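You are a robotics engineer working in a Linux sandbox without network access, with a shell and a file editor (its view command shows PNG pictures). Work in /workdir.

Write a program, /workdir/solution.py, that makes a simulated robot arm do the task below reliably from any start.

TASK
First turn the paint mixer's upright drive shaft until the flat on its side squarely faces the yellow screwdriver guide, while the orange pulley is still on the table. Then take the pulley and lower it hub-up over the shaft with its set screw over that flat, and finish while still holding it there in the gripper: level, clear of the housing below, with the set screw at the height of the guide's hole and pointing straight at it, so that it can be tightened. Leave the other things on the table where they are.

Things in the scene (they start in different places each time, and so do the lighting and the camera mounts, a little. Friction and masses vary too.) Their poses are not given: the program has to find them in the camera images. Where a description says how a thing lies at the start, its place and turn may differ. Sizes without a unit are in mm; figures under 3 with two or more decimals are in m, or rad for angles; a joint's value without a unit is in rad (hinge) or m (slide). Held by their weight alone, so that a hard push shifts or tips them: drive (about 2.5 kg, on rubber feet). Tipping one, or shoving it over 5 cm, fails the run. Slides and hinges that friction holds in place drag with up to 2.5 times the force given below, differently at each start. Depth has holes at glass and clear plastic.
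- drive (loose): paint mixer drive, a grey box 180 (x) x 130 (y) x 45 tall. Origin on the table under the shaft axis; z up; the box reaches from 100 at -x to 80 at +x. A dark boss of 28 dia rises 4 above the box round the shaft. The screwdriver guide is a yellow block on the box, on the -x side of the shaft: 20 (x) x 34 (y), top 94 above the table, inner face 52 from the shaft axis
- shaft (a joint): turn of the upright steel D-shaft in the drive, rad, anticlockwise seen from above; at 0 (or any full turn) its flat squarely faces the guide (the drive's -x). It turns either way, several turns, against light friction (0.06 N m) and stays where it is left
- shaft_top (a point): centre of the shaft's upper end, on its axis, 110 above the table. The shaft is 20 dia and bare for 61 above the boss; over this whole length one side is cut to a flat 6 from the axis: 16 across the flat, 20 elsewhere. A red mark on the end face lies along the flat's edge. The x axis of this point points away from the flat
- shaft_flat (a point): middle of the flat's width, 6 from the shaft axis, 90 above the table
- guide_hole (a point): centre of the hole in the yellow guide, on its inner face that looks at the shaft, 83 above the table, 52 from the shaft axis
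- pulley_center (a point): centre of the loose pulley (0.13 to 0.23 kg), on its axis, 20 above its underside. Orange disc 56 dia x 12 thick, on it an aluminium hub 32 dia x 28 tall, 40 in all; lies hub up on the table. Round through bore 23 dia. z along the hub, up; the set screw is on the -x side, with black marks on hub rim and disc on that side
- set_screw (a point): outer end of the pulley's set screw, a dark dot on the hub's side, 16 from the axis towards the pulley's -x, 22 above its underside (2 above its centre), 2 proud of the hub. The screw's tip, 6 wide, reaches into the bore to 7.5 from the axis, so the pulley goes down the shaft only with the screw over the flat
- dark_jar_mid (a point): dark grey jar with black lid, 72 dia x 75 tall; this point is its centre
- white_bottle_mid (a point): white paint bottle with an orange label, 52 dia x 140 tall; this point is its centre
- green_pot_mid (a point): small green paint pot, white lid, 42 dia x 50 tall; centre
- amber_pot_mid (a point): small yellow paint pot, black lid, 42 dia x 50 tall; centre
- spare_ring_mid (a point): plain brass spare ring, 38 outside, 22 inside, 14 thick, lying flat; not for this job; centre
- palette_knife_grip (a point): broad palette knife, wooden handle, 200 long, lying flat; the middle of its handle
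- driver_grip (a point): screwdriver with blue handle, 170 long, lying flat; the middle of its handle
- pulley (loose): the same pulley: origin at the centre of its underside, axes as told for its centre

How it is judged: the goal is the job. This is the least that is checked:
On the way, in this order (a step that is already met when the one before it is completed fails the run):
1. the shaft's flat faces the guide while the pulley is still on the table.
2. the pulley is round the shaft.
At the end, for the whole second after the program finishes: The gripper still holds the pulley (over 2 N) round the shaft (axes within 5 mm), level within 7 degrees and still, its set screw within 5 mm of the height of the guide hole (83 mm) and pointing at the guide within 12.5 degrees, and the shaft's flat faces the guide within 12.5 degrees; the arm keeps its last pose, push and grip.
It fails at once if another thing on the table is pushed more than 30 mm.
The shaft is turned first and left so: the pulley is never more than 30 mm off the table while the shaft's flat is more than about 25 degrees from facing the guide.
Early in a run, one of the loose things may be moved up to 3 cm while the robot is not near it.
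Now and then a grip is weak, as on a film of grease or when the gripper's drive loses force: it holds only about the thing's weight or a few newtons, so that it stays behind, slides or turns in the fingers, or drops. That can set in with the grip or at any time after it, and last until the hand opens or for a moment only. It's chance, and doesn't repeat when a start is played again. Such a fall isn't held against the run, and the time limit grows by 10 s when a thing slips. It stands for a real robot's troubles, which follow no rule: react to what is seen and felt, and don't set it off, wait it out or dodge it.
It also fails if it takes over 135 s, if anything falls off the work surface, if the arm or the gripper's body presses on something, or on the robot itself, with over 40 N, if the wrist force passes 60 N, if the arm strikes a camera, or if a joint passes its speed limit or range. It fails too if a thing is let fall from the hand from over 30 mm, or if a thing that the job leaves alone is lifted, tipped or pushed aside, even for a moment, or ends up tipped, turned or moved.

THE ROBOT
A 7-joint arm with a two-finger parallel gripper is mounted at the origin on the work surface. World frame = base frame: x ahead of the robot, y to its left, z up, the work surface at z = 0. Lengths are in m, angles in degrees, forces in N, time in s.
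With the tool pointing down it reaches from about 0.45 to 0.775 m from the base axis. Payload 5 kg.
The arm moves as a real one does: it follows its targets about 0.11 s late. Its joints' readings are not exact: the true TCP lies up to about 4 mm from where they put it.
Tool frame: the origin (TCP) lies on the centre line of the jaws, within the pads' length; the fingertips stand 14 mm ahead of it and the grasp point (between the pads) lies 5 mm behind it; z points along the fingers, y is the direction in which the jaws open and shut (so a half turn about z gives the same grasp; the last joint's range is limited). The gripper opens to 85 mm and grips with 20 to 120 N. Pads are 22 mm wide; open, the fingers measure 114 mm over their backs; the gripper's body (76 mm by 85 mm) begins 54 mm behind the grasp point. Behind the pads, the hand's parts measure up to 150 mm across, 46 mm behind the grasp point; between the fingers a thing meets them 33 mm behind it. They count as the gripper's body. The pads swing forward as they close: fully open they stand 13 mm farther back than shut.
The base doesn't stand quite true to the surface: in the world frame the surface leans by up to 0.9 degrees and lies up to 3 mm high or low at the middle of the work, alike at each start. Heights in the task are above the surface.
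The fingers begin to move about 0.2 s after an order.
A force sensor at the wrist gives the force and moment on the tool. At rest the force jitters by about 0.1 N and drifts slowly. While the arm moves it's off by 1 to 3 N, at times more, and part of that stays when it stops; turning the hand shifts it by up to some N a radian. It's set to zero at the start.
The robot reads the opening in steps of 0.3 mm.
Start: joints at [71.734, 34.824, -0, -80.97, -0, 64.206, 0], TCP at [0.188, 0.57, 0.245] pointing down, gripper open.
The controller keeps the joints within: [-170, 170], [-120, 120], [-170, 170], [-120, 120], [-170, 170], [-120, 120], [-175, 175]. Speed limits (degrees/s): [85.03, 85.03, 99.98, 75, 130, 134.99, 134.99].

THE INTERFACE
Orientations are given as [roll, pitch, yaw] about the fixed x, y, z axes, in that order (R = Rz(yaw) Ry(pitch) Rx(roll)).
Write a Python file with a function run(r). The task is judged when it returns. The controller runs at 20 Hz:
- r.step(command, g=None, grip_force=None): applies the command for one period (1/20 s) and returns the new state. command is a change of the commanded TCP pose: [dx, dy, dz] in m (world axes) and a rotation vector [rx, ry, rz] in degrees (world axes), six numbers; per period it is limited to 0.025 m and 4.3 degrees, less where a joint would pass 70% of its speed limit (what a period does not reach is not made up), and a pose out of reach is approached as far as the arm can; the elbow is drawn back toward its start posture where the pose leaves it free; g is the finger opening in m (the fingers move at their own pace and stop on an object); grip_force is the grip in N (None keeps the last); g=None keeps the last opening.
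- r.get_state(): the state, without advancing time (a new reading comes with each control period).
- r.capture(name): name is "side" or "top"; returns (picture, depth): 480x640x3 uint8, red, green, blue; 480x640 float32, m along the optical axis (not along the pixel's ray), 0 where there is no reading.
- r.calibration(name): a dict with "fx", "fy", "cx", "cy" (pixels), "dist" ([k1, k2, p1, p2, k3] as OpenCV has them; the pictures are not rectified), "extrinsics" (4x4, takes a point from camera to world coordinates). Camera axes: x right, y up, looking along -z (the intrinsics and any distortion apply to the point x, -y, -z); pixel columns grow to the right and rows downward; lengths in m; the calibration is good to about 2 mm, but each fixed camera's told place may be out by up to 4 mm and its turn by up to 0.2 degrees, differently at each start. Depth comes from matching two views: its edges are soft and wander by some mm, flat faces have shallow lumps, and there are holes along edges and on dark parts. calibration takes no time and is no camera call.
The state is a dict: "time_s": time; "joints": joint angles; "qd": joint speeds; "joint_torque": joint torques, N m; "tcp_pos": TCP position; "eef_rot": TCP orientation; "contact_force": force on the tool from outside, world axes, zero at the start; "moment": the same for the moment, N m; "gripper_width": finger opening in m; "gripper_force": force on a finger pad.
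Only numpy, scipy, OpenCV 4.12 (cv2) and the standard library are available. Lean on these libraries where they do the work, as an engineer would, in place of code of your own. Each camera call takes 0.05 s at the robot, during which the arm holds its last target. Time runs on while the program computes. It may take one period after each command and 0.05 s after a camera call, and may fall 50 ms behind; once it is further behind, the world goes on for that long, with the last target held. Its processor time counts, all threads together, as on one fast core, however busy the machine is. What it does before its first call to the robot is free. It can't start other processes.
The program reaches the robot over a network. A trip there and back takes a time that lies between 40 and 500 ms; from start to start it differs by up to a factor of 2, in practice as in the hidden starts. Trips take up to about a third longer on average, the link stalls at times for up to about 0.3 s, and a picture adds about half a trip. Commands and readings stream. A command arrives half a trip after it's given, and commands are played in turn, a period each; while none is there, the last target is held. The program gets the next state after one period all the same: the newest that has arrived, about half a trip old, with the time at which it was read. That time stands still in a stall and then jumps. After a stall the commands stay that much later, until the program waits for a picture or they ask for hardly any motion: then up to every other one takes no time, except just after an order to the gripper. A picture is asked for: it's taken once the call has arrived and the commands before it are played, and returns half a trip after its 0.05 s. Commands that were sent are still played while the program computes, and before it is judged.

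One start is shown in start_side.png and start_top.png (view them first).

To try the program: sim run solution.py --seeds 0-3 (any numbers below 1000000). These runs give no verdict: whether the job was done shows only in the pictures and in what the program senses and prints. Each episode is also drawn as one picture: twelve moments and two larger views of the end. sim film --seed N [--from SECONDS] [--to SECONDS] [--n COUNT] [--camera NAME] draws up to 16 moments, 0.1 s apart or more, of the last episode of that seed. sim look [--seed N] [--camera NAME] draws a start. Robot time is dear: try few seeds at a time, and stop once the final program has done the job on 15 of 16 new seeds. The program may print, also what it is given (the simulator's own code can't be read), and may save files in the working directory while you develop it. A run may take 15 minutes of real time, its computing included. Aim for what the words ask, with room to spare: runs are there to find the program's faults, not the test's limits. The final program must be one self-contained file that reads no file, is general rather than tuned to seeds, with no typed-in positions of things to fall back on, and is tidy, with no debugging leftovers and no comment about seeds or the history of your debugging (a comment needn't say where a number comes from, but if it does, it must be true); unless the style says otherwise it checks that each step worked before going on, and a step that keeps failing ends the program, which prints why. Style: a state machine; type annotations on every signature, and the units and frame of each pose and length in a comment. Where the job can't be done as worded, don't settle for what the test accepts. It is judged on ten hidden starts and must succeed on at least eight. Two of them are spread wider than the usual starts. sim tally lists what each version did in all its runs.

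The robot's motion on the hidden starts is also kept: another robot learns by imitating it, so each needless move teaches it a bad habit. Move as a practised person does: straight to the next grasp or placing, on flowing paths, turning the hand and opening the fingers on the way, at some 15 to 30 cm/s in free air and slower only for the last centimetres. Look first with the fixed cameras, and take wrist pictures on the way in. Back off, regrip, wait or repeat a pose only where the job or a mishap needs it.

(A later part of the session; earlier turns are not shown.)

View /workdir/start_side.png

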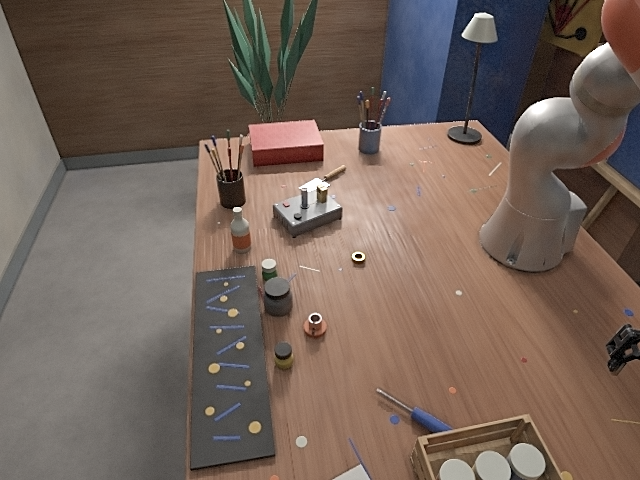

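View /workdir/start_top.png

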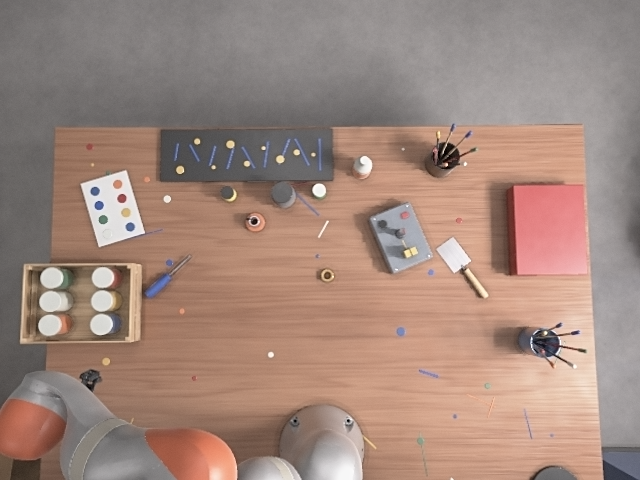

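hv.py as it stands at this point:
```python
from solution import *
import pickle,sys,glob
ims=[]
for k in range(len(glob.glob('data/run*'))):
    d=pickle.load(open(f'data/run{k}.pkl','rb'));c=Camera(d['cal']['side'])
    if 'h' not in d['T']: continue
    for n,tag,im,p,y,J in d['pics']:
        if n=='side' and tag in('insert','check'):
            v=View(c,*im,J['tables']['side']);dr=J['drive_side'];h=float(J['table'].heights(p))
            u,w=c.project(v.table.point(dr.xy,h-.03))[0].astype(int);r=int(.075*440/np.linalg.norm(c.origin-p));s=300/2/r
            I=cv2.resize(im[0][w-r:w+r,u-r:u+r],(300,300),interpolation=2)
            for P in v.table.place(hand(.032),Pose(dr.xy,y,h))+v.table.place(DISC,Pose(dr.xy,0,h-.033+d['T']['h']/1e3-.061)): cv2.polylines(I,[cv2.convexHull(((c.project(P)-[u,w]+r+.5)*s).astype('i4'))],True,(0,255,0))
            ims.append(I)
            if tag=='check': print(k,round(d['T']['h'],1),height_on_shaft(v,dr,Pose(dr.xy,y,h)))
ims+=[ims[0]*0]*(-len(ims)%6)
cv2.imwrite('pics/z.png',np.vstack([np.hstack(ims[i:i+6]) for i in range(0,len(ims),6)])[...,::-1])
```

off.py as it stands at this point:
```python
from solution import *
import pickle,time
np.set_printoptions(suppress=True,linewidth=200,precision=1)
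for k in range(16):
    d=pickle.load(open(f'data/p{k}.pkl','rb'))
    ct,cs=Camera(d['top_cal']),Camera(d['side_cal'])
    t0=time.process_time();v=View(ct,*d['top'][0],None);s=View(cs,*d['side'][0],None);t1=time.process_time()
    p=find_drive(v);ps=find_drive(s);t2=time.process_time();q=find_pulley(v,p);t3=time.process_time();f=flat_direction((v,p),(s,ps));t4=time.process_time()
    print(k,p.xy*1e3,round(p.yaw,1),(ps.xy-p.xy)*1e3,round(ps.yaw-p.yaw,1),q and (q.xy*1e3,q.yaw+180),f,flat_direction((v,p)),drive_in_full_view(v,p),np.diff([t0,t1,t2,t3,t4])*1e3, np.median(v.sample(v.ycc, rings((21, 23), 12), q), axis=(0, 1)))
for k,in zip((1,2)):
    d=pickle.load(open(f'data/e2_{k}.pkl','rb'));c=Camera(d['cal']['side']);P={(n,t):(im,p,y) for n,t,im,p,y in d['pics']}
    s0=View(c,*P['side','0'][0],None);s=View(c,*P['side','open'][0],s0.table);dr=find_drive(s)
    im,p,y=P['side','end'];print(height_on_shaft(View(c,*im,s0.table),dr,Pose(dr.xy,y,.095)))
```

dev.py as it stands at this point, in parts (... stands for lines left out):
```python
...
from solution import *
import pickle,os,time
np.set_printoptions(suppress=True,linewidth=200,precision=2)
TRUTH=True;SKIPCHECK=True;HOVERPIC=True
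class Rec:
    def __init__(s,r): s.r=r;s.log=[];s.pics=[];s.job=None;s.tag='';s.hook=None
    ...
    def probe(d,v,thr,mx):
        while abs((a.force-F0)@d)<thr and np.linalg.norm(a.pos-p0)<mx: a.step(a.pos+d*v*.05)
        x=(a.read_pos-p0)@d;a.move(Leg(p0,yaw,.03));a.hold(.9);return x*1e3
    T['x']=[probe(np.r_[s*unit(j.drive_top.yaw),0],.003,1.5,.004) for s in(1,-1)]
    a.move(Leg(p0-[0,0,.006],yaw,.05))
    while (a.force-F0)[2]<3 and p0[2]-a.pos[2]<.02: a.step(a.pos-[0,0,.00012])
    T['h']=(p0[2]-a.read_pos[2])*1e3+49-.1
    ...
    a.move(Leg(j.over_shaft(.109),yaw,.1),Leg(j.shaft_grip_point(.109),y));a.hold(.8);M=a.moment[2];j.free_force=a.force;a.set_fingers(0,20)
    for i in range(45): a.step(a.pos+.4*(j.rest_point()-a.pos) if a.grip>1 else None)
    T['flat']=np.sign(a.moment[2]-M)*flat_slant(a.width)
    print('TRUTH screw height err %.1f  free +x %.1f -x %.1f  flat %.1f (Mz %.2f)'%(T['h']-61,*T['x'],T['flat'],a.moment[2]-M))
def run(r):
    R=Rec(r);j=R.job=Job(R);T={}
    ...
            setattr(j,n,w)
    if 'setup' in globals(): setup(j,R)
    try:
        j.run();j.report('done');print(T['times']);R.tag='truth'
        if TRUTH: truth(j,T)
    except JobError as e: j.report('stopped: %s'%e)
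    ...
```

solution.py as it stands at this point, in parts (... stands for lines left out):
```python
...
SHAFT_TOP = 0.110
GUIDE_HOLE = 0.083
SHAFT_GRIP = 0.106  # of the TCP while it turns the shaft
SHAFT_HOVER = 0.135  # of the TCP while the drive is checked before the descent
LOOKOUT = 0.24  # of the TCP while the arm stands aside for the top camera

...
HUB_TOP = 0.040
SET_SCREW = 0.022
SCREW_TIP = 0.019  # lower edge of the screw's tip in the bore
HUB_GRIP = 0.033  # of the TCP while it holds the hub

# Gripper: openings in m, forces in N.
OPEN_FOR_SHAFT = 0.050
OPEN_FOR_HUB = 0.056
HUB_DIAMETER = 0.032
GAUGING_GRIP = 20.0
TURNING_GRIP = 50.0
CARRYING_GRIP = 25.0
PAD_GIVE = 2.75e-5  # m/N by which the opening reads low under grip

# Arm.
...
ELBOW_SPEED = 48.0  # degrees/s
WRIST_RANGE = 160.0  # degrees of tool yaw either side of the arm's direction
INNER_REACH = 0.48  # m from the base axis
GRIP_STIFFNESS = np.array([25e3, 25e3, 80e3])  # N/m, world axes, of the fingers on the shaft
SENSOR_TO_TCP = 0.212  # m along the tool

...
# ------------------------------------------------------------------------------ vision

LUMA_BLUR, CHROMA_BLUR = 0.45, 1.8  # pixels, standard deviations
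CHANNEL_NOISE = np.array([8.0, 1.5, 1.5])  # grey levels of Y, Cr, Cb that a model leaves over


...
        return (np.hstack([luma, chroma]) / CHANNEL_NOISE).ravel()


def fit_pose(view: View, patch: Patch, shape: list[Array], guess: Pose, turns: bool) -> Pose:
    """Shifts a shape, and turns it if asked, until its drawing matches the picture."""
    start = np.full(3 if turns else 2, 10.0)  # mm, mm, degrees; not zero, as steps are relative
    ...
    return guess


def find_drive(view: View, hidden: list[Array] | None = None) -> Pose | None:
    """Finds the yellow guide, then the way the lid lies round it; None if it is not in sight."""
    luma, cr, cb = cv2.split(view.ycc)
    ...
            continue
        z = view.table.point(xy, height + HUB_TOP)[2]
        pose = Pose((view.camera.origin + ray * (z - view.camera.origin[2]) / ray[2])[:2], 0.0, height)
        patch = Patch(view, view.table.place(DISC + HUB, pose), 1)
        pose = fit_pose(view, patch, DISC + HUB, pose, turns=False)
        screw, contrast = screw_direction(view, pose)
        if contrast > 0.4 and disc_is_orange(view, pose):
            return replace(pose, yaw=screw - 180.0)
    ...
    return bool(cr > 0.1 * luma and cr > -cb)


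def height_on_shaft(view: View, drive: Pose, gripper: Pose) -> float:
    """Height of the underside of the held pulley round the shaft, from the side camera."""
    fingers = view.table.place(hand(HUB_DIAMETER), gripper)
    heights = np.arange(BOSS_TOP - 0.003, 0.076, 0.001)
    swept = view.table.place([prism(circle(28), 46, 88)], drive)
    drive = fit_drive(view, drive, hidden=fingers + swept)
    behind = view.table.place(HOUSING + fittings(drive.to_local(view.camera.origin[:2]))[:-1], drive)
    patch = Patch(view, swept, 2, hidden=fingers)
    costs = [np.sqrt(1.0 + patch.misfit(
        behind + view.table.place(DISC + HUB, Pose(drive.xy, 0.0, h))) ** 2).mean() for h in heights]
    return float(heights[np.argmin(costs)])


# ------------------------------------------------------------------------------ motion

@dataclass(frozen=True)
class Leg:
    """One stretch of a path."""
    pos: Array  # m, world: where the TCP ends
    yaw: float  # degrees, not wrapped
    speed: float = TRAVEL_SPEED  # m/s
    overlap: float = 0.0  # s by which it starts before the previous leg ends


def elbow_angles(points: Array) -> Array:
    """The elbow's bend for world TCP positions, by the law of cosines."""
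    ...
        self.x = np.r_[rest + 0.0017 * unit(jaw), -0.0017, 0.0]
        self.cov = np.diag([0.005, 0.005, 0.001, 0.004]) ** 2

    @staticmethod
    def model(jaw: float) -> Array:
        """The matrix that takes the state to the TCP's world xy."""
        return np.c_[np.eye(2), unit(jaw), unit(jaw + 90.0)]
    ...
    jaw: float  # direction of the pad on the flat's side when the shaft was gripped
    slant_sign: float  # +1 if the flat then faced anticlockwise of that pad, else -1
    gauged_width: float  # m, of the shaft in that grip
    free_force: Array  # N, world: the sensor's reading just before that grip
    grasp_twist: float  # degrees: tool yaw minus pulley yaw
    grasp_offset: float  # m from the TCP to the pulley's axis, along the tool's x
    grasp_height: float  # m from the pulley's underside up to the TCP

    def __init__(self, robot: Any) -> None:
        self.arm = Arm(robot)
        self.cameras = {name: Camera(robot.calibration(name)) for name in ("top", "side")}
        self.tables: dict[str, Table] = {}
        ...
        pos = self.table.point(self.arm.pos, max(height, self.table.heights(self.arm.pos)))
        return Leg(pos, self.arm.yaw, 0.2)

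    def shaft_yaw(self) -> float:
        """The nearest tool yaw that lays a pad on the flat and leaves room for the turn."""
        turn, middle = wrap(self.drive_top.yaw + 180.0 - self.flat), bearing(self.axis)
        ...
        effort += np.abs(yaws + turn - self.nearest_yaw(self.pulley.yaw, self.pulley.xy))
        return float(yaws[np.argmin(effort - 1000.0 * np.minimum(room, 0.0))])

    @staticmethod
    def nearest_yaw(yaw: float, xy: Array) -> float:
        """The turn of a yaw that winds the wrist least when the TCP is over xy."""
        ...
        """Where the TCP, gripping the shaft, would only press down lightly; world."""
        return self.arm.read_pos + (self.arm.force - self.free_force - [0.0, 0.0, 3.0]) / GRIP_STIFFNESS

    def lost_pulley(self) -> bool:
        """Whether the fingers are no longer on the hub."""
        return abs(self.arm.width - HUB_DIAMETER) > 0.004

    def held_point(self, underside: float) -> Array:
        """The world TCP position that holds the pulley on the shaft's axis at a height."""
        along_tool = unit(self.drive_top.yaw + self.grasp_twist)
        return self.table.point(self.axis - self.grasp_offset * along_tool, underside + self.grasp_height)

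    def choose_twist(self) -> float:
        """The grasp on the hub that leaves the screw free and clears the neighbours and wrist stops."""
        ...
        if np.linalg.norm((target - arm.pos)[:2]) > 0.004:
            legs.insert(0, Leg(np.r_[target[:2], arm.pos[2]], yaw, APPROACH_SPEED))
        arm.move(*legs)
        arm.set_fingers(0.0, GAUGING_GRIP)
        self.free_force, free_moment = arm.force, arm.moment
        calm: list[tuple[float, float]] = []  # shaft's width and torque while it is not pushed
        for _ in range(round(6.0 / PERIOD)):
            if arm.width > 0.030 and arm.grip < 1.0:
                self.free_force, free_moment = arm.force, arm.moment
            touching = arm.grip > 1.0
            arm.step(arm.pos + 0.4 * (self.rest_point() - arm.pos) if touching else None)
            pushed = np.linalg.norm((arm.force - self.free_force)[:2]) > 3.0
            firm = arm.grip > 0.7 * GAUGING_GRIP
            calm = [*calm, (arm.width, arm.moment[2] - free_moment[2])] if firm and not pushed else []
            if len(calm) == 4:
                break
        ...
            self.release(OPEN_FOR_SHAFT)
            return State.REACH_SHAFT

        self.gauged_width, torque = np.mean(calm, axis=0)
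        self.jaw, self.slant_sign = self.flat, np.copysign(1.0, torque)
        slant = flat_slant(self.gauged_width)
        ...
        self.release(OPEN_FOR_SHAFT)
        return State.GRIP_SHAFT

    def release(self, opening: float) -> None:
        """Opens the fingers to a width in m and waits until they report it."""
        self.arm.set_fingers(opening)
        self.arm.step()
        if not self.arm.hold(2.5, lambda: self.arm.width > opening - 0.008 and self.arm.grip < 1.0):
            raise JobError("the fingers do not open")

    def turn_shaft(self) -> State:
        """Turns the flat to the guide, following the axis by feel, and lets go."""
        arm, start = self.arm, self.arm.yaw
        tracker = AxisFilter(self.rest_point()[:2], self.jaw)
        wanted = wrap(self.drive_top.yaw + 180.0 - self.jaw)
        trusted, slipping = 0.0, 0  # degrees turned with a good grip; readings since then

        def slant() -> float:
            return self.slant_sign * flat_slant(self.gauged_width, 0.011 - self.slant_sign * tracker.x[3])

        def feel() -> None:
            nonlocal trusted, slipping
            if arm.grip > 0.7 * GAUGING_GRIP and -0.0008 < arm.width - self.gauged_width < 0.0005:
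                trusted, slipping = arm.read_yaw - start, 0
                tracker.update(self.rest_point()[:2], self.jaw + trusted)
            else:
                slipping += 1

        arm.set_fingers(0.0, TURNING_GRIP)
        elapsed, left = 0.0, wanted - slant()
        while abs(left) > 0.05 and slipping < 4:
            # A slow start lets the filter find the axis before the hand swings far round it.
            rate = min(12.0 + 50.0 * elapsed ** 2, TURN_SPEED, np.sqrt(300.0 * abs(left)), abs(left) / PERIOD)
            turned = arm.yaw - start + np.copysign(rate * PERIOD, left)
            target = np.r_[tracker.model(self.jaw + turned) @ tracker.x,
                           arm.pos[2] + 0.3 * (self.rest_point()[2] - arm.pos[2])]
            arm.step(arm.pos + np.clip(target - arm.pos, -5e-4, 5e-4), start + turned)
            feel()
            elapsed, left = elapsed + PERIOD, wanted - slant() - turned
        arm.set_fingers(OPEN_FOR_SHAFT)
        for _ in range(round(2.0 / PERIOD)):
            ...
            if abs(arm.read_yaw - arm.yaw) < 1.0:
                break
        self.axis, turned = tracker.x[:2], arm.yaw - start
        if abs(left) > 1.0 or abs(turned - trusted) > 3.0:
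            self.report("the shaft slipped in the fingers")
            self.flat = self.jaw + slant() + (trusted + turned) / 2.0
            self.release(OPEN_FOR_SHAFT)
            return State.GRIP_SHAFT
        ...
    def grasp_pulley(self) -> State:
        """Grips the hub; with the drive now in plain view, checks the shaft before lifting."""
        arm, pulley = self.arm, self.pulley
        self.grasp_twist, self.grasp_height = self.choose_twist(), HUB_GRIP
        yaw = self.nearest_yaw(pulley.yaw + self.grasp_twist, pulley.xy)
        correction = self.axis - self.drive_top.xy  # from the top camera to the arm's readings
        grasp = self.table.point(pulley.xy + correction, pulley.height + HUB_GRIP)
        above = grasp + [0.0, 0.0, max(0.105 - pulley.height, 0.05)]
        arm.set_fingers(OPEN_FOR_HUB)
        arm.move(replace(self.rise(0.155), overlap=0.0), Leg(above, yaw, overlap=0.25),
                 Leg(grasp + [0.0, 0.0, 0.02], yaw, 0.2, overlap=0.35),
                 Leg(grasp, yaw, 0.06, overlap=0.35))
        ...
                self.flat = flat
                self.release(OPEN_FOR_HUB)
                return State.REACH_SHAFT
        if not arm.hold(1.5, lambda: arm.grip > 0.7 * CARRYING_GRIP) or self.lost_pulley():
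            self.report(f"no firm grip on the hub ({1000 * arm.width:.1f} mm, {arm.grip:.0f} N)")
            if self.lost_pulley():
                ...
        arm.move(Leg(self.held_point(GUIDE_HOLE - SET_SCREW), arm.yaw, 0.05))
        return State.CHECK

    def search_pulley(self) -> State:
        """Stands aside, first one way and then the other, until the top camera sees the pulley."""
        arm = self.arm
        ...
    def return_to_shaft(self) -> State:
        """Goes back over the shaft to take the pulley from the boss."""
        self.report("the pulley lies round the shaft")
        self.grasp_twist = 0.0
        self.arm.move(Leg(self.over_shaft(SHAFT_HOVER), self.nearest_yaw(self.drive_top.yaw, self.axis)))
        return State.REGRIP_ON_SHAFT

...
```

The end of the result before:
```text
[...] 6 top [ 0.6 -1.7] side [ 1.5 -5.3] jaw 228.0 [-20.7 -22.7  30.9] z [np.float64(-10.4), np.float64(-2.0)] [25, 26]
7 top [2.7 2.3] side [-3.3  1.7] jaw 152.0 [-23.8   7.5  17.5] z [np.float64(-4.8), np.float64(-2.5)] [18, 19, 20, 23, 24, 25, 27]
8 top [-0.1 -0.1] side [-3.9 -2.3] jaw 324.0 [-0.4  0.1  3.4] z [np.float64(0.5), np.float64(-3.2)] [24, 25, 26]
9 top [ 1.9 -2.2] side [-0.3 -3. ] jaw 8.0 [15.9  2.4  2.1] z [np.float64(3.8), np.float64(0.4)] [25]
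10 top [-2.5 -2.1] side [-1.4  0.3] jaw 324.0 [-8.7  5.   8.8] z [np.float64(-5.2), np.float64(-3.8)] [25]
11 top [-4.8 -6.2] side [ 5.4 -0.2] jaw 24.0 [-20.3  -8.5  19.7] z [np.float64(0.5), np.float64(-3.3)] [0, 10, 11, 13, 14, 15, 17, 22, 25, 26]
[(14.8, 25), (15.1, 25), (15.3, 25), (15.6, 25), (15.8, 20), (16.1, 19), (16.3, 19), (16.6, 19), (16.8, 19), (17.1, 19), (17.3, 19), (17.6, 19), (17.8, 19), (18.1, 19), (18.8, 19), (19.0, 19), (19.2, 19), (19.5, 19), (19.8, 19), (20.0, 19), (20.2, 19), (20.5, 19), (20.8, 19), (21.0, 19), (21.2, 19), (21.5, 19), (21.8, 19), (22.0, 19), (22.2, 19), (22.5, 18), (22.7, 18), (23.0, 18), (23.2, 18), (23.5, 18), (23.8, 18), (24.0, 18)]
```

```bash
cd /workdir; cat > v3.py <<'E'
import solution as S
from solution import *
import pickle,glob
np.set_printoptions(suppress=True,linewidth=200,precision=1)
E=[]
for k in range(12):
    d=pickle.load(open(f'data/run{k}.pkl','rb'));P=d['pics'];J=[p[5] for p in P if p[1]=='find_pulley'][0]
    true=J['jaw']+J['slant_sign']*flat_slant(J['gauged_width']);o='%2d true %3.0f '%(k,true);V=[];e=[]
    for n,_,im,*_ in P[:2]:
        v=View(Camera(d['cal'][n]),*im,None);S.CHANNEL_NOISE=np.array([8,1.5,1.5]);p=find_drive(v)
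        S.CHANNEL_NOISE=np.array([8,1e3,1e3]);pl=fit_drive(v,p)
        S.CHANNEL_NOISE=np.array([1e4,1.5,1.5]);pc=fit_drive(v,p)
        pix=lambda q:v.camera.project(v.table.point(q.xy,.06))[0]
        o+=' | %s luma-full %s chroma-full %s px %s'%(n,(pl.xy-p.xy)*1e3,(pc.xy-p.xy)*1e3,np.round(pix(pc)-pix(pl),2).tolist());V.append((v,p,pc))
        e+=[wrap(flat_direction((v,q))-true) for q in(p,pc)]
    e+=[wrap(flat_direction(*[(x[0],x[i]) for x in V])-true) for i in(1,2)];E.append(e);print(o,np.array(e))
print(np.sqrt(np.mean(np.square(E),0)))
E
OPENBLAS_NUM_THREADS=1 python3 v3.py
```

```text
 0 true 128  | top luma-full [ 0.5 -0.2] chroma-full [-0.2  0.1] px [-0.09, 0.23] | side luma-full [-0.2 -0.6] chroma-full [-0.1  0.4] px [0.15, 0.34] [11.9 11.9  3.9  3.9 11.9  7.9]
 1 true  21  | top luma-full [-0.2  0.9] chroma-full [ 0.  -0.3] px [0.41, -0.1] | side luma-full [-0.4 -0.5] chroma-full [0.9 2.3] px [-0.17, 0.51] [-4.8 -0.8 -4.8 -0.8 -4.8 -0.8]
 2 true 348  | top luma-full [ 0.  -0.1] chroma-full [-0.   0.1] px [-0.08, 0.02] | side luma-full [0.1 0.4] chroma-full [-0.4 -0.6] px [0.08, -0.41] [  3.7   3.7 -12.3   3.7 -12.3   3.7]
 3 true 327  | top luma-full [-0.1  0.4] chroma-full [ 0.  -0.2] px [0.21, -0.04] | side luma-full [0.2 1. ] chroma-full [-0.  -0.4] px [-0.07, -0.45] [-14.7 -14.7 -26.7 -22.7 -14.7 -14.7]
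 4 true 219  | top luma-full [-0.4  0.9] chroma-full [ 0.1 -0.4] px [0.43, -0.16] | side luma-full [-0.3  0.2] chroma-full [-0.1  0.6] px [-0.03, 0.09] [-3. -3.  5.  5. -3. -3.]
 5 true  93  | top luma-full [ 0.3 -0.6] chroma-full [-0.1  0.3] px [-0.31, 0.13] | side luma-full [0.2 0.4] chroma-full [-0.3 -0.3] px [0.12, -0.29] [-1.1 -1.1  6.9  2.9  2.9  2.9]
 6 true 232  | top luma-full [ 0.1 -0.4] chroma-full [-0.   0.2] px [-0.21, 0.06] | side luma-full [-0.  -0.1] chroma-full [ 0.1 -0. ] px [-0.03, 0.03] [-8.5 -4.5 -4.5 -4.5 -4.5 -4.5]
 7 true 145  | top luma-full [ 0.3 -0.4] chroma-full [-0.3  0.1] px [-0.17, 0.21] | side luma-full [0.3 0.5] chroma-full [-2.2 -1.9] px [0.6, -0.51] [  7.1   3.1 115.1 107.1   7.1   3.1]
 8 true 347  | top luma-full [-0.  -0.7] chroma-full [ 0.2 -0. ] px [-0.25, -0.1] | side luma-full [-0.1 -0.1] chroma-full [ 0.  -0.1] px [-0.08, 0.01] [-23.1 -27.1  40.9  20.9 -23.1 -15.1]
 9 true  23  | top luma-full [-0.3 -0.2] chroma-full [0.2 0.1] px [-0.1, -0.16] | side luma-full [0.1 0.5] chroma-full [-0.  -0.1] px [-0.03, -0.22] [ -6.7 -14.7 -14.7 -14.7 -14.7 -14.7]
10 true 331  | top luma-full [-0.2  0.5] chroma-full [ 0.1 -0.2] px [0.22, -0.09] | side luma-full [-0.2 -0.2] chroma-full [0.3 0.3] px [-0.11, 0.13] [-11.2  -7.2  -3.2  -3.2  -7.2  -7.2]
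11 true  27  | top luma-full [-0.2  0.5] chroma-full [ 0.1 -0.2] px [0.24, -0.11] | side luma-full [-0.2  0. ] chroma-full [0.8 1.2] px [-0.26, 0.28] [  1.3   1.3 -14.7 -14.7  -2.7   1.3]
[10.1 10.9 36.9 32.8 10.9  8.4]
```

```bash
cd /workdir; python3 - <<'E'
import pickle,numpy as np
d=pickle.load(open('data/e2_0.pkl','rb'));print([(round(l['time_s'],2),round(l['tcp_pos'][2]*1e3),round(l['gripper_force']),round(l['gripper_width']*1e3,1)) for l in d['log'] if 27.5<l['time_s']<28.9])
for k in range(12):
    L=pickle.load(open(f'data/run{k}.pkl','rb'))['log'];j=np.array([l['joints'] for l in L]);e=[(l['joints'][6]-(np.degrees(np.arctan2(l['tcp_pos'][1],l['tcp_pos'][0]))-l['eef_rot'][2])+180)%360-180 for l in L]
    print(k,abs(j).max(0).round(),np.round([min(e),max(e)]))
s=open('solution.py').read()
def rep(a,b):
    global s
    assert s.count(a)==1,(s.count(a),a);s=s.replace(a,b)
def between(a,b,new):
    global s
    i=s.index(a);j=s.index(b,i);s=s[:i]+new+s[j:]
rep("SHAFT_HOVER = 0.135","SHAFT_HOVER = 0.133")
rep("HUB_GRIP = 0.033  # of the TCP while it holds the hub\n","HUB_GRIP = 0.033  # of the TCP while it holds the hub\n\nGOAL = GUIDE_HOLE - SET_SCREW  # m: height of the pulley's underside at the end\nLONGEST_SLIDE = 0.018  # m that the hub can slide down in the fingers and still be held\n")
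rep("PAD_GIVE =","CLOSING_LEAD = 0.005  # m by which an order may lead the reading while closing on the shaft\nPAD_GIVE =")
rep("GRIP_STIFFNESS =","DESCENT_LEAD = 0.003  # m by which a command may lead the reading where the pulley can catch\nGRIP_STIFFNESS =")
between("def fit_pose(","def find_drive(",'''def fit_pose(view: View, shape: list[Array], compared: list[Array], margin: int, pose: Pose,
             turns: bool, hidden: list[Array] | None = None) -> Pose:
    """Shifts a shape, and turns it if asked, until it matches the pixels round the compared parts."""
    start = np.full(3 if turns else 2, 10.0)  # mm, mm, degrees; not zero, as steps are relative

    def moved(x: Array) -> Pose:
        change = x - start
        return Pose(pose.xy + change[:2] / 1000.0, pose.yaw + change[2:].sum(), pose.height)

    for _ in range(5):
        patch = Patch(view, view.table.place(compared, pose), margin, hidden)
        fit = least_squares(lambda x: patch.misfit(view.table.place(shape, moved(x))), start,
                            diff_step=0.02, loss="soft_l1", max_nfev=8, xtol=1e-3, ftol=1e-4)
        pose = moved(fit.x)
        if np.abs(fit.x - start).max() < 0.6:
            break
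    return pose


def fit_drive(view: View, guess: Pose, hidden: list[Array] | None = None) -> Pose:
    """The drive's pose, from a guess good to about a centimetre."""
    parts = fittings(guess.to_local(view.camera.origin[:2]))
    return fit_pose(view, HOUSING + parts, parts, 3, guess, turns=True, hidden=hidden)


''')
rep("""        patch = Patch(view, view.table.place(DISC + HUB, pose), 1)
        pose = fit_pose(view, patch, DISC + HUB, pose, turns=False)
""","""        pose = fit_pose(view, DISC + HUB, DISC + HUB, 1, pose, turns=False)
""")
between("def height_on_shaft(","# ------------------------------------------------------------------------------ motion",'''def height_on_shaft(view: View, drive: Pose, gripper: Pose) -> float:
    """Height of the underside of the pulley round the shaft, from the side camera."""
    fingers = view.table.place(hand(HUB_DIAMETER), gripper)
    swept = view.table.place([prism(circle(28), 44, 88)], drive)
    drive = fit_drive(view, drive, hidden=fingers + swept)
    behind = view.table.place(HOUSING + fittings(drive.to_local(view.camera.origin[:2]))[:-1], drive)
    patch = Patch(view, swept, 2, hidden=fingers)

    def drawing(parts: list[Array], height: float) -> list[Array]:
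        return behind + view.table.place(parts, Pose(drive.xy, 0.0, height))

    def colour_cost(height: float) -> float:
        layers = patch.layers(drawing([DISC[0], HUB[0]], height))
        return float((patch.unexplained(layers, CHROMA_BLUR, patch.colours[:, 1]) ** 2).mean())

    def full_cost(height: float) -> float:
        return float(np.hypot(1.0, patch.misfit(drawing(DISC + HUB[:1], height))).mean())

    # Colour alone comes first, as brightness can mistake the disc's shadow for its side.
    rough = min(np.arange(0.045, 0.078, 0.001), key=colour_cost)
    return float(min(rough + np.arange(-0.005, 0.0035, 0.0005), key=full_cost)) - HEIGHT_BIAS


''')
rep("CHANNEL_NOISE =","HEIGHT_BIAS = 0.0012  # m by which the side view puts the disc too high, compared with touch\nCHANNEL_NOISE =")
rep("""    free_force: Array  # N, world: the sensor's reading just before that grip
""","""    free_force: Array  # N, world: the sensor's reading just before the present contact
""")
rep("""up to the TCP

""","""up to the TCP
    slid: bool  # whether the grip has wavered, so that the pulley may hang lower than that

""")
between("    def shaft_yaw(self)","    @staticmethod\n    def nearest_yaw",'''    def shaft_turn(self, yaw: float, flat: float) -> float:
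        """The turn from a tool yaw that takes a flat to the guide: the short way if the wrist allows."""
        turns = wrap(self.drive_top.yaw + 180.0 - flat) + np.array([-360.0, 0.0, 360.0])
        beyond = np.maximum(np.abs(yaw + turns - bearing(self.axis)) - WRIST_RANGE, 0.0)
        return float(turns[np.argmin(np.abs(turns) + 10.0 * beyond)])

    def shaft_yaw(self) -> float:
        """The tool yaw that lays a pad on the flat with the least turning and room for the turn."""
        middle, next_yaw = bearing(self.axis), self.nearest_yaw(self.pulley.yaw, self.pulley.xy)

        def cost(yaw: float) -> float:
            end = yaw + self.shaft_turn(yaw, self.flat)
            beyond = max(abs(yaw - middle), abs(end - middle) + 15.0, WRIST_RANGE) - WRIST_RANGE
            return abs(yaw - self.arm.yaw) + abs(end - yaw) + 0.5 * abs(next_yaw - end) + 100.0 * beyond

        return float(min(wrap(self.flat) + 90.0 + 180.0 * np.arange(-3, 3), key=cost))

''')
between("    def lost_pulley(self)","    def held_point",'''    def lost_pulley(self) -> bool:
        """Whether the fingers are no longer on the hub."""
        return abs(self.arm.width - HUB_DIAMETER) > 0.004

    def grip_wavers(self) -> bool:
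        """Whether the force on the hub has left its usual range, as it does when the hub slips."""
        return not 0.85 < self.arm.grip / CARRYING_GRIP < 1.15

''')
between("        arm.set_fingers(0.0, GAUGING_GRIP)\n","        self.gauged_width, torque",'''        calm = self.close_on_shaft()
        if not calm or not 0.014 < arm.width < 0.022:
            self.report(f"no firm grip on the shaft ({1000 * arm.width:.1f} mm, {arm.grip:.0f} N)")
            missed = not 0.014 < arm.width < 0.022
            self.release(OPEN_FOR_SHAFT)
            return State.REACH_SHAFT if missed else State.GRIP_SHAFT

''')
between("    def release(self","    def turn_shaft","")
rep("    def lost_pulley(self)",'''    def release(self, opening: float) -> None:
        """Opens the fingers to a width in m and waits until they report it."""
        self.arm.set_fingers(opening)
        self.arm.step()
        if not self.arm.hold(2.5, lambda: self.arm.width > opening - 0.008 and self.arm.grip < 1.0):
            raise JobError("the fingers do not open")

    def close_on_shaft(self) -> list[tuple[float, float]]:
        """Closes by feel, yielding to the pad that touches first so that the drive is not shoved.

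        Returns readings of the shaft's width (m) and torque on the hand (N m) at rest, or none.
        """
        arm, opening, calm, squeezing = self.arm, 0.027, [], 0.0
        arm.set_fingers(opening, GAUGING_GRIP)
        self.free_force, free_moment = arm.force, arm.moment
        for _ in range(round(8.0 / PERIOD)):
            wide = arm.width > 0.034
            if wide:
                self.free_force, free_moment = arm.force, arm.moment
            push = np.linalg.norm((arm.force - self.free_force)[:2])
            touching = not wide and (arm.grip > 1.0 or push > 2.0)
            arm.step(arm.pos + 0.4 * (self.rest_point() - arm.pos) if touching else None)
            wanted = arm.width - CLOSING_LEAD if arm.width > 0.0225 else 0.0
            if wanted < opening - 0.0005:
                opening = wanted
                arm.set_fingers(opening)
            squeezing += PERIOD * (opening == 0.0)
            at_rest = opening == 0.0 and arm.grip > 0.85 * GAUGING_GRIP and push < 3.0
            calm = [*calm, (arm.width, arm.moment[2] - free_moment[2])] if at_rest else []
            if len(calm) == 4:
                return calm
            if squeezing > (4.0 if arm.grip > 0.85 * GAUGING_GRIP else 1.5):
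                break
        return []

    def lost_pulley(self)''')
rep("""        wanted = wrap(self.drive_top.yaw + 180.0 - self.jaw)
        trusted, slipping = 0.0, 0  # degrees turned with a good grip; readings since then
""","""        first_slant = self.slant_sign * flat_slant(self.gauged_width)
        wanted = self.shaft_turn(start, self.jaw + first_slant) + first_slant
        stops = bearing(self.axis) - start + np.array([-1.0, 1.0]) * (WRIST_RANGE + 5.0)
        trusted, slipping = 0.0, 0  # degrees turned with a good grip; readings since then
""")
rep("elapsed, left = 0.0, wanted - slant()\n","elapsed, left = 0.0, np.clip(wanted - slant(), *stops)\n")
rep("elapsed + PERIOD, wanted - slant() - turned","elapsed + PERIOD, np.clip(wanted - slant(), *stops) - turned")
rep("""        if abs(left) > 1.0 or abs(turned - trusted) > 3.0:
            self.report("the shaft slipped in the fingers")
""","""        slipped = abs(turned - trusted) > 3.0
        if slipped or abs(wanted - slant() - turned) > 3.0:
            self.report("the shaft slipped in the fingers" if slipped else "the turn needs another grip")
""")
rep("self.grasp_twist, self.grasp_height = self.choose_twist(), HUB_GRIP","self.grasp_twist, self.grasp_height, self.slid = self.choose_twist(), HUB_GRIP, False")
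rep("arm.move(replace(self.rise(0.155), overlap=0.0), Leg(above, yaw, overlap=0.25),","arm.move(self.rise(0.155), Leg(above, yaw, overlap=0.25),")
between("        if not arm.hold(1.5, lambda: arm.grip > 0.7 * CARRYING_GRIP) or","    def search_pulley",'''        if not self.hub_gripped():
            if self.lost_pulley():
                return State.SEARCH_PULLEY
            self.release(OPEN_FOR_HUB)
            arm.set_fingers(0.0, CARRYING_GRIP)
            if not self.hub_gripped():
                return State.SEARCH_PULLEY
        return State.CARRY

    def hub_gripped(self) -> bool:
        """Waits for the closing fingers; tells whether they hold the hub firmly."""
        arm = self.arm
        firm = arm.hold(1.6, lambda: not self.grip_wavers()) and not self.lost_pulley()
        if not firm:
            self.report(f"no firm grip on the hub ({1000 * arm.width:.1f} mm, {arm.grip:.0f} N)")
        return firm

    def carry(self) -> State:
        """Brings the pulley over the shaft with its screw towards the guide."""
        arm, wary = self.arm, self.slid

        def trouble() -> bool:
            self.slid |= self.grip_wavers()
            return self.lost_pulley() or self.slid != wary

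        yaw = self.nearest_yaw(self.drive_top.yaw + self.grasp_twist, self.axis)
        far = np.linalg.norm(arm.pos[:2] - self.axis) > 0.2
        legs = [self.rise(SHAFT_TOP + 0.025 + HUB_GRIP),
                Leg(self.held_point(SHAFT_TOP + 0.025), yaw, overlap=0.75 if far else 0.2)]
        if not wary:
            legs.append(Leg(self.held_point(SHAFT_TOP + 0.007), yaw, 0.06, overlap=0.25))
        arrived = arm.move(*legs, stop=trouble)
        arm.confirm_pose()
        if self.lost_pulley():
            self.report("the pulley slipped out on the way")
            return State.SEARCH_PULLEY
        if not arrived:
            self.report("the grip wavers; the pulley may hang lower now")
            return State.CARRY
        return State.INSERT

    def lower_past(self, ledge: float) -> Array | None:
        """Lowers the underside past a height at which it can catch, slowly enough to stop in time.

        Returns None if the way was free, else the world direction (unit xy) of what it met.
        """
        arm, history = self.arm, [np.r_[self.free_force, self.free_moment]]
        for _ in range(round(15.0 / PERIOD)):
            load = arm.force - self.free_force
            history.append(np.r_[arm.force, arm.moment])
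            if load[2] > 8.0:
                break
            top = self.held_point(ledge + 0.003 + LONGEST_SLIDE * self.slid)[2]
            if self.lost_pulley() or (arm.read_pos[2] < self.held_point(ledge - 0.0025)[2] and load[2] < 3.0):
                return None
            rubbing = np.linalg.norm(load[:2])
            if load[2] < 3.0:
                self.slid |= self.grip_wavers()
                if rubbing > 1.3 and not self.slid:
                    self.axis = self.axis + 5e-5 * load[:2] / rubbing
            drop = np.clip(0.25 * (min(arm.read_pos[2], top) - DESCENT_LEAD - arm.pos[2]), -0.0025, 0.0)
            arm.step(np.r_[self.held_point(ledge)[:2], arm.pos[2] + drop])
        else:
            raise JobError("the arm does not follow the pulley's descent")
        clear = np.r_[arm.pos[:2], arm.read_pos[2] + 0.0012]
        for _ in range(4):
            arm.step(arm.pos + 0.5 * (clear - arm.pos))
            history.append(np.r_[arm.force, arm.moment])
        readings = np.array(history)
        loads = readings[:, 2] - self.free_force[2]
        fx, fy, fz, mx, my, _ = readings[loads > 6.0].mean(axis=0) - readings[loads < 1.0][-5:].mean(axis=0)
        lever = SENSOR_TO_TCP + self.grasp_height - (SHAFT_TOP - ledge)
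        contact = np.array([-my - lever * fx, mx - lever * fy]) / fz
        self.report(f"the pulley met the shaft {np.round(1000 * contact)} mm from its axis")
        return contact / np.linalg.norm(contact)

    def insert(self) -> State:
        """Lowers the bore, then the screw's tip, past the shaft's end, stepping aside if they catch."""
        arm = self.arm
        arm.hold(0.1)
        self.free_force, self.free_moment = arm.force, arm.moment
        for ledge in (SHAFT_TOP, SHAFT_TOP - SCREW_TIP):
            for _ in range(8):
                towards = self.lower_past(ledge)
                if towards is None:
                    break
                self.axis = self.axis + 0.0013 * towards
                arm.move(Leg(arm.pos + np.r_[0.0013 * towards, 0.0], arm.yaw))
                arm.hold(1.5, lambda: arm.force[2] - self.free_force[2] < 1.5)
            else:
                raise JobError("the pulley does not go over the shaft")
            if self.lost_pulley():
                self.report("the pulley slipped out over the shaft")
                return State.SEARCH_PULLEY
        end = BOSS_TOP + LONGEST_SLIDE + 0.002 if self.slid else GOAL
        arm.move(Leg(self.held_point(end), arm.yaw, 0.04), stop=self.lost_pulley)
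        return State.CHECK

    def check(self) -> State:
        """Checks the grip and, with the side camera, the set screw's height."""
        arm = self.arm
        arm.hold(0.15)
        side = self.look("side")
        if self.lost_pulley():
            self.report("the pulley slipped out on the shaft")
            return State.REGRIP_ON_SHAFT
        tcp_height = float(self.table.heights(arm.pos))
        underside = height_on_shaft(side, self.drive_side, Pose(self.drive_side.xy, arm.yaw, tcp_height))
        self.report(f"the set screw is {1000 * (underside - GOAL):+.1f} mm from the hole's height, "
                    f"the grip {arm.grip:.0f} N")
        firm = not self.grip_wavers()
        if firm and abs(underside - GOAL) < 0.003:
            return State.DONE
        self.grasp_height = tcp_height - underside
        if firm and self.grasp_height < HUB_GRIP + 0.008:
            arm.move(Leg(self.held_point(GOAL), arm.yaw, 0.04))
            return State.CHECK
        if underside > BOSS_TOP + 0.004:
            arm.move(Leg(self.held_point(BOSS_TOP + 0.003), arm.yaw, 0.04))
        return State.REGRIP_ON_SHAFT

    def regrip_on_shaft(self) -> State:
        """Takes the pulley afresh from the boss and lifts it to the guide's hole."""
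        arm = self.arm
        self.release(OPEN_FOR_HUB)
        self.grasp_height, self.slid = HUB_GRIP, False
        arm.move(Leg(self.held_point(BOSS_TOP), arm.yaw, 0.08))
        arm.set_fingers(0.0, CARRYING_GRIP)
        if not self.hub_gripped():
            return State.SEARCH_PULLEY if self.lost_pulley() else State.REGRIP_ON_SHAFT
        arm.move(Leg(self.held_point(GOAL), arm.yaw, 0.04))
        return State.CHECK

''')
rep("""    free_force: Array  # N, world: the sensor's reading just before the present contact
""","""    free_force: Array  # N, world: the sensor's reading just before the present contact
    free_moment: Array  # N m, world: the same for the moment
""")
s=s.replace("self.free_force, free_moment =","self.free_force, self.free_moment =").replace("- free_moment[2]","- self.free_moment[2]")
rep("self.grasp_twist = 0.0\n","self.grasp_twist, self.grasp_offset = 0.0, 0.0\n")
open('solution.py','w').write(s)
E
sed -i 's/TRUTH=True;SKIPCHECK=True;HOVERPIC=True/TRUTH=True;SKIPCHECK=False;HOVERPIC=False/' dev.py
python3 - <<'E'
s=open('/workdir/dev.py').read()
s=s.replace("    T['x']=[probe(np.r_[s*unit(j.drive_top.yaw),0],.003,1.5,.004) for s in(1,-1)]\n","    T['x']=(F0-j.free_force)[:2]\n").replace("free +x %.1f -x %.1f","lateral F %.1f %.1f").replace("[0,0,.006],yaw,.05))","[0,0,.005],yaw,.05))")
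s=s.replace("print(T['times']);","print(' '.join('%s %.1f'%t for t in T['times']));print({t:round(max(np.linalg.norm(l['contact_force']) for l in R.log if l['tag']==t)) for t in dict.fromkeys(l['tag'] for l in R.log)});")
open('/workdir/dev.py','w').write(s)
E
OPENBLAS_NUM_THREADS=1 python3 hv.py; OPENBLAS_NUM_THREADS=1 python3 off.py | cut -c1-150; sim run dev.py --seeds 18-21 | grep -v -e drawn -e printed
```

```text
[(27.93, 32, 24, 30.1), (27.97, 32, 24, 30.1), (27.98, 32, 24, 30.1), (28.03, 32, 24, 30.1), (28.12, 32, 24, 30.1), (28.16, 32, 24, 30.1), (28.23, 32, 24, 30.1), (28.27, 32, 24, 30.1), (28.32, 32, 24, 30.1), (28.37, 32, 23, 30.1), (28.42, 33, 23, 30.1), (28.49, 38, 20, 30.1), (28.52, 41, 20, 30.1), (28.57, 48, 20, 29.8), (28.62, 57, 0, 24.4), (28.68, 67, 0, 16.4), (28.73, 77, 0, 8.3), (28.79, 92, 0, 0.3), (28.84, 104, 0, 0.0), (28.89, 115, 0, 0.0)]
0 [ 72.  60.  18. 105.  17.  64. 148.] [-13.   6.]
1 [ 72.  57.  24. 107.  20.  64.  98.] [-15.  13.]
2 [ 72.  64.  23.  91.  22.  64. 117.] [-15.  12.]
3 [ 72.  55.  36. 103.  27.  64. 156.] [-19.  21.]
4 [ 72.  49.  16. 107.  15.  64. 143.] [-9. 10.]
5 [ 72.  47.  18. 107.  17.  64. 153.] [-9. 13.]
6 [ 72.  55.  19. 105.  18.  64. 120.] [-14.  13.]
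7 [ 72.  52.  16. 106.  15.  64. 132.] [-5. 10.]
8 [ 72.  47.  26. 106.  25.  64. 107.] [-18.  16.]
9 [ 72.  54.  27.  92.  25.  64. 118.] [-17.  11.]
10 [ 72.  61.  24. 106.  23.  64.  89.] [-14.   9.]
11 [ 72.  57.  24. 107.  19.  64.  81.] [-15.  13.]
0 61.0 0.06280000000000001
1 59.6 0.06080000000000001
2 59.5 0.05880000000000002
3 61.1 0.060800000000000014
4 59.9 0.059800000000000006
5 60.1 0.05830000000000001
6 60.9 0.0623
7 53.9 0.05930000000000001
8 59.3 0.05880000000000001
9 61.4 0.05980000000000002
10 59.4 0.06080000000000001
11 59.9 0.061800000000000015
0 [609.9 281.4] 3.4 [-0.2 -0.8] 0.7 (array([ 595.5, -262.3]), 68.0) 300.0 300.0 True [ 16.  150.8  34.1  22.7] [159.   25.1 -17.9]
1 [570.3 279.4] 25.8 [ 0.4 -9.4] 0.3 (array([ 625.8, -166. ]), 176.0) 260.0 256.0 True [ 20.7 187.2  53.3  24.4] [190.3  28.7 -21.3]
2 [ 456.2 -320.4] -22.9 [1.8 3.1] -0.6 (array([601.8, 190.2]), 136.0) 16.0 16.0 True [ 21.1 192.9  47.8  22.4] [146.3  27.  -19.3]
3 [548.1 276.7] 18.4 [3.8 6.3] 0.3 (array([ 685.7, -152.8]), 46.0) 336.0 352.0 True [ 18.7 157.1 110.5  23.4] [180.6  27.  -19.6]
4 [502.9 181.2] -2.2 [-0.3 -5.9] 0.5 (array([ 592.2, -170.9]), 272.0) 308.0 312.0 True [ 14.  155.5  42.7  23.5] [158.2  28.1 -17.5]
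5 [406.4 284.2] -12.5 [3.5 0.6] -3.7 (array([ 643.8, -184.5]), 134.0) 136.0 136.0 True [ 14.7 138.6  45.7  25.7] [177.7  30.3 -19.7]
6 [ 540.4 -158.8] -6.4 [-2.4  1.7] -0.5 (array([539. , 135.9]), 2.0) 248.0 248.0 True [ 17.8 137.4  50.6  21.8] [142.7  23.8 -17.5]
7 [536.4 239.9] -15.3 [1.5 2.1] -0.1 (array([ 590. , -121.5]), 74.0) 328.0 332.0 True [ 16.4 173.   57.7  22.2] [180.8  27.1 -19.9]
8 [ 529.6 -158.1] 17.1 [-0.2 -1.4] -0.2 (array([564.6, 144.3]), 142.0) 8.0 8.0 True [ 13.7 152.5  43.   21.4] [153.5  27.3 -19.9]
9 [493.5 269.8] 15.8 [-3.7  0.5] 0.9 (array([ 684.5, -161.9]), 164.0) 340.0 340.0 True [ 13.2 169.7  45.5  23. ] [161.5  27.1 -18.8]
10 [534.  174.3] -19.9 [ 6.6 -0.6] -0.1 (array([ 603. , -236.7]), 52.0) 232.0 236.0 True [ 13.2 133.6  44.6  21.4] [170.9  27.7 -18.3]
11 [ 551.7 -315. ] -26.4 [12.1 -1.1] 0.6 (array([555. , 205.3]), 326.0) 352.0 352.0 True [ 15.4 161.2  45.4  22.3] [168.4  29.4 -19.6]
12 [540.2 207.8] -18.2 [ 3.3 -2.9] 0.1 (array([ 576.1, -145.4]), 222.0) 96.0 104.0 True [ 18.  199.6  59.   23.5] [186.2  28.8 -21.8]
13 [570.9 262.7] -13.8 [-7.1 -3.5] 0.0 (array([ 492.4, -153.4]), 214.0) 132.0 128.0 True [ 16.4 232.8  49.3  22.6] [179.3  27.6 -20.8]
14 [604.8 223.4] 20.8 [ 3.7 -6.2] 0.5 (array([ 634.2, -294.5]), 192.0) 28.0 28.0 True [ 15.5 166.8  56.2  22.8] [177.4  26.8 -17.9]
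15 [572.3 213.9] -7.0 [2.1 1.8] 0.1 (array([ 654.4, -132.1]), 46.0) 256.0 256.0 True [ 15.9 211.   50.4  22.7] [172.2  29.4 -18.6]
0.057300000000000004
0.05980000000000001
seed 18: ran (54.31 s, 0.99 s of it while the program computed)
  peaks (forces smoothed over 0.04 s; joint_speed as a share of its limit): {'wrist_N': 41.19, 'joint_speed': 0.48}
      1.2 s  drive at [0.52 0.11], pulley at [ 0.59 -0.14], flat 72 degrees from the guide
      9.5 s  the flat slants 4 degrees to the pad (0.07 N m)
     11.9 s  turned the shaft by -76 degrees
     12.7 s  the pulley has moved by [16.  -0.4] mm
     15.8 s  the red mark lies -12 degrees from the guide
     16.9 s  the grip wavers; the pulley may hang lower now
     18.5 s  the pulley slipped out on the way
     21.7 s  found the pulley at [ 0.6  -0.14], 0 mm up
     24.5 s  the red mark lies -12 degrees from the guide
     37.1 s  the set screw is +5.8 mm from the hole's height, the grip 32 N
     41.3 s  the set screw is +0.3 mm from the hole's height, the grip 26 N
     41.3 s  done
    survey 0.0 reach_shaft 1.2 grip_shaft 5.1 turn_shaft 9.5 find_pulley 11.9 grasp_pulley 12.7 carry 15.9 carry 16.9 search_pulley 18.5 grasp_pulley 21.7 carry 24.7 insert 27.4 check 36.3 regrip_on_shaft 37.9 check 40.4
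    {'reach_shaft': 5, 'grip_shaft': 34, 'turn_shaft': 8, 'find_pulley': 2, 'grasp_pulley': 5, 'carry': 4, 'search_pulley': 4, 'insert': 3, 'check': 2, 'regrip_on_shaft': 4}
    TRUTH screw height err -0.2  lateral F -0.3 -0.1  flat -5.0 (Mz -0.12)
    run 15
seed 19: ran (36.23 s, 0.73 s of it while the program computed)
  peaks (forces smoothed over 0.04 s; joint_speed as a share of its limit): {'wrist_N': 26.32, 'joint_speed': 0.57}
      1.1 s  drive at [0.47 0.27], pulley at [ 0.52 -0.18], flat -87 degrees from the guide
      7.4 s  the flat slants -3 degrees to the pad (-0.06 N m)
      9.8 s  turned the shaft by 90 degrees
     10.4 s  the pulley has moved by [-28.8   0.8] mm
     14.1 s  the red mark lies -0 degrees from the guide
     23.7 s  the set screw is -1.7 mm from the hole's height, the grip 25 N
     23.7 s  done
    survey 0.0 reach_shaft 1.1 grip_shaft 4.2 turn_shaft 7.4 find_pulley 9.8 grasp_pulley 10.4 carry 14.3 insert 18.2 check 23.0
    {'reach_shaft': 7, 'grip_shaft': 24, 'turn_shaft': 5, 'find_pulley': 0, 'grasp_pulley': 7, 'carry': 6, 'insert': 4, 'check': 2}
    TRUTH screw height err -0.6  lateral F -1.0 0.1  flat 3.0 (Mz 0.06)
    run 12
seed 20: ran (39.48 s, 0.68 s of it while the program computed)
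  peaks (forces smoothed over 0.04 s; joint_speed as a share of its limit): {'wrist_N': 27.16, 'joint_speed': 0.56}
      1.1 s  drive at [0.59 0.08], pulley at [ 0.43 -0.23], flat 158 degrees from the guide
      8.5 s  the flat slants 7 degrees to the pad (0.10 N m)
     12.1 s  turned the shaft by -165 degrees
     17.7 s  the drive has moved by [-18.3  -9.9] mm
     17.7 s  the red mark lies 10 degrees from the guide
     24.6 s  the pulley met the shaft [-20.   2.] mm from its axis
     27.1 s  the set screw is -2.2 mm from the hole's height, the grip 25 N
     27.1 s  done
    survey 0.0 reach_shaft 1.1 grip_shaft 5.0 turn_shaft 8.5 find_pulley 12.1 grasp_pulley 12.8 carry 17.8 insert 20.9 check 26.3
    {'reach_shaft': 6, 'grip_shaft': 24, 'turn_shaft': 11, 'find_pulley': 4, 'grasp_pulley': 8, 'carry': 8, 'insert': 6, 'check': 3}
    TRUTH screw height err -1.7  lateral F -0.1 -0.0  flat -3.1 (Mz -0.10)
    run 14
seed 21: ran (40.47 s, 0.68 s of it while the program computed)
  peaks (forces smoothed over 0.04 s; joint_speed as a share of its limit): {'wrist_N': 36.9, 'joint_speed': 0.48}
      1.3 s  drive at [ 0.52 -0.17], pulley at [0.58 0.23], flat -133 degrees from the guide
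     10.4 s  the flat slants 3 degrees to the pad (0.06 N m)
     13.6 s  turned the shaft by 130 degrees
     14.4 s  the pulley has moved by [21.1 -1.1] mm
     18.1 s  the red mark lies -5 degrees from the guide
     27.7 s  the set screw is -1.2 mm from the hole's height, the grip 25 N
     27.7 s  done
    survey 0.0 reach_shaft 1.3 grip_shaft 5.9 turn_shaft 10.4 find_pulley 13.6 grasp_pulley 14.4 carry 18.2 insert 21.4 check 26.8
    {'reach_shaft': 4, 'grip_shaft': 26, 'turn_shaft': 8, 'find_pulley': 0, 'grasp_pulley': 4, 'carry': 4, 'insert': 2, 'check': 2}
    TRUTH screw height err -1.1  lateral F 0.2 -0.1  flat -2.8 (Mz -0.07)
    run 13
4 run
```

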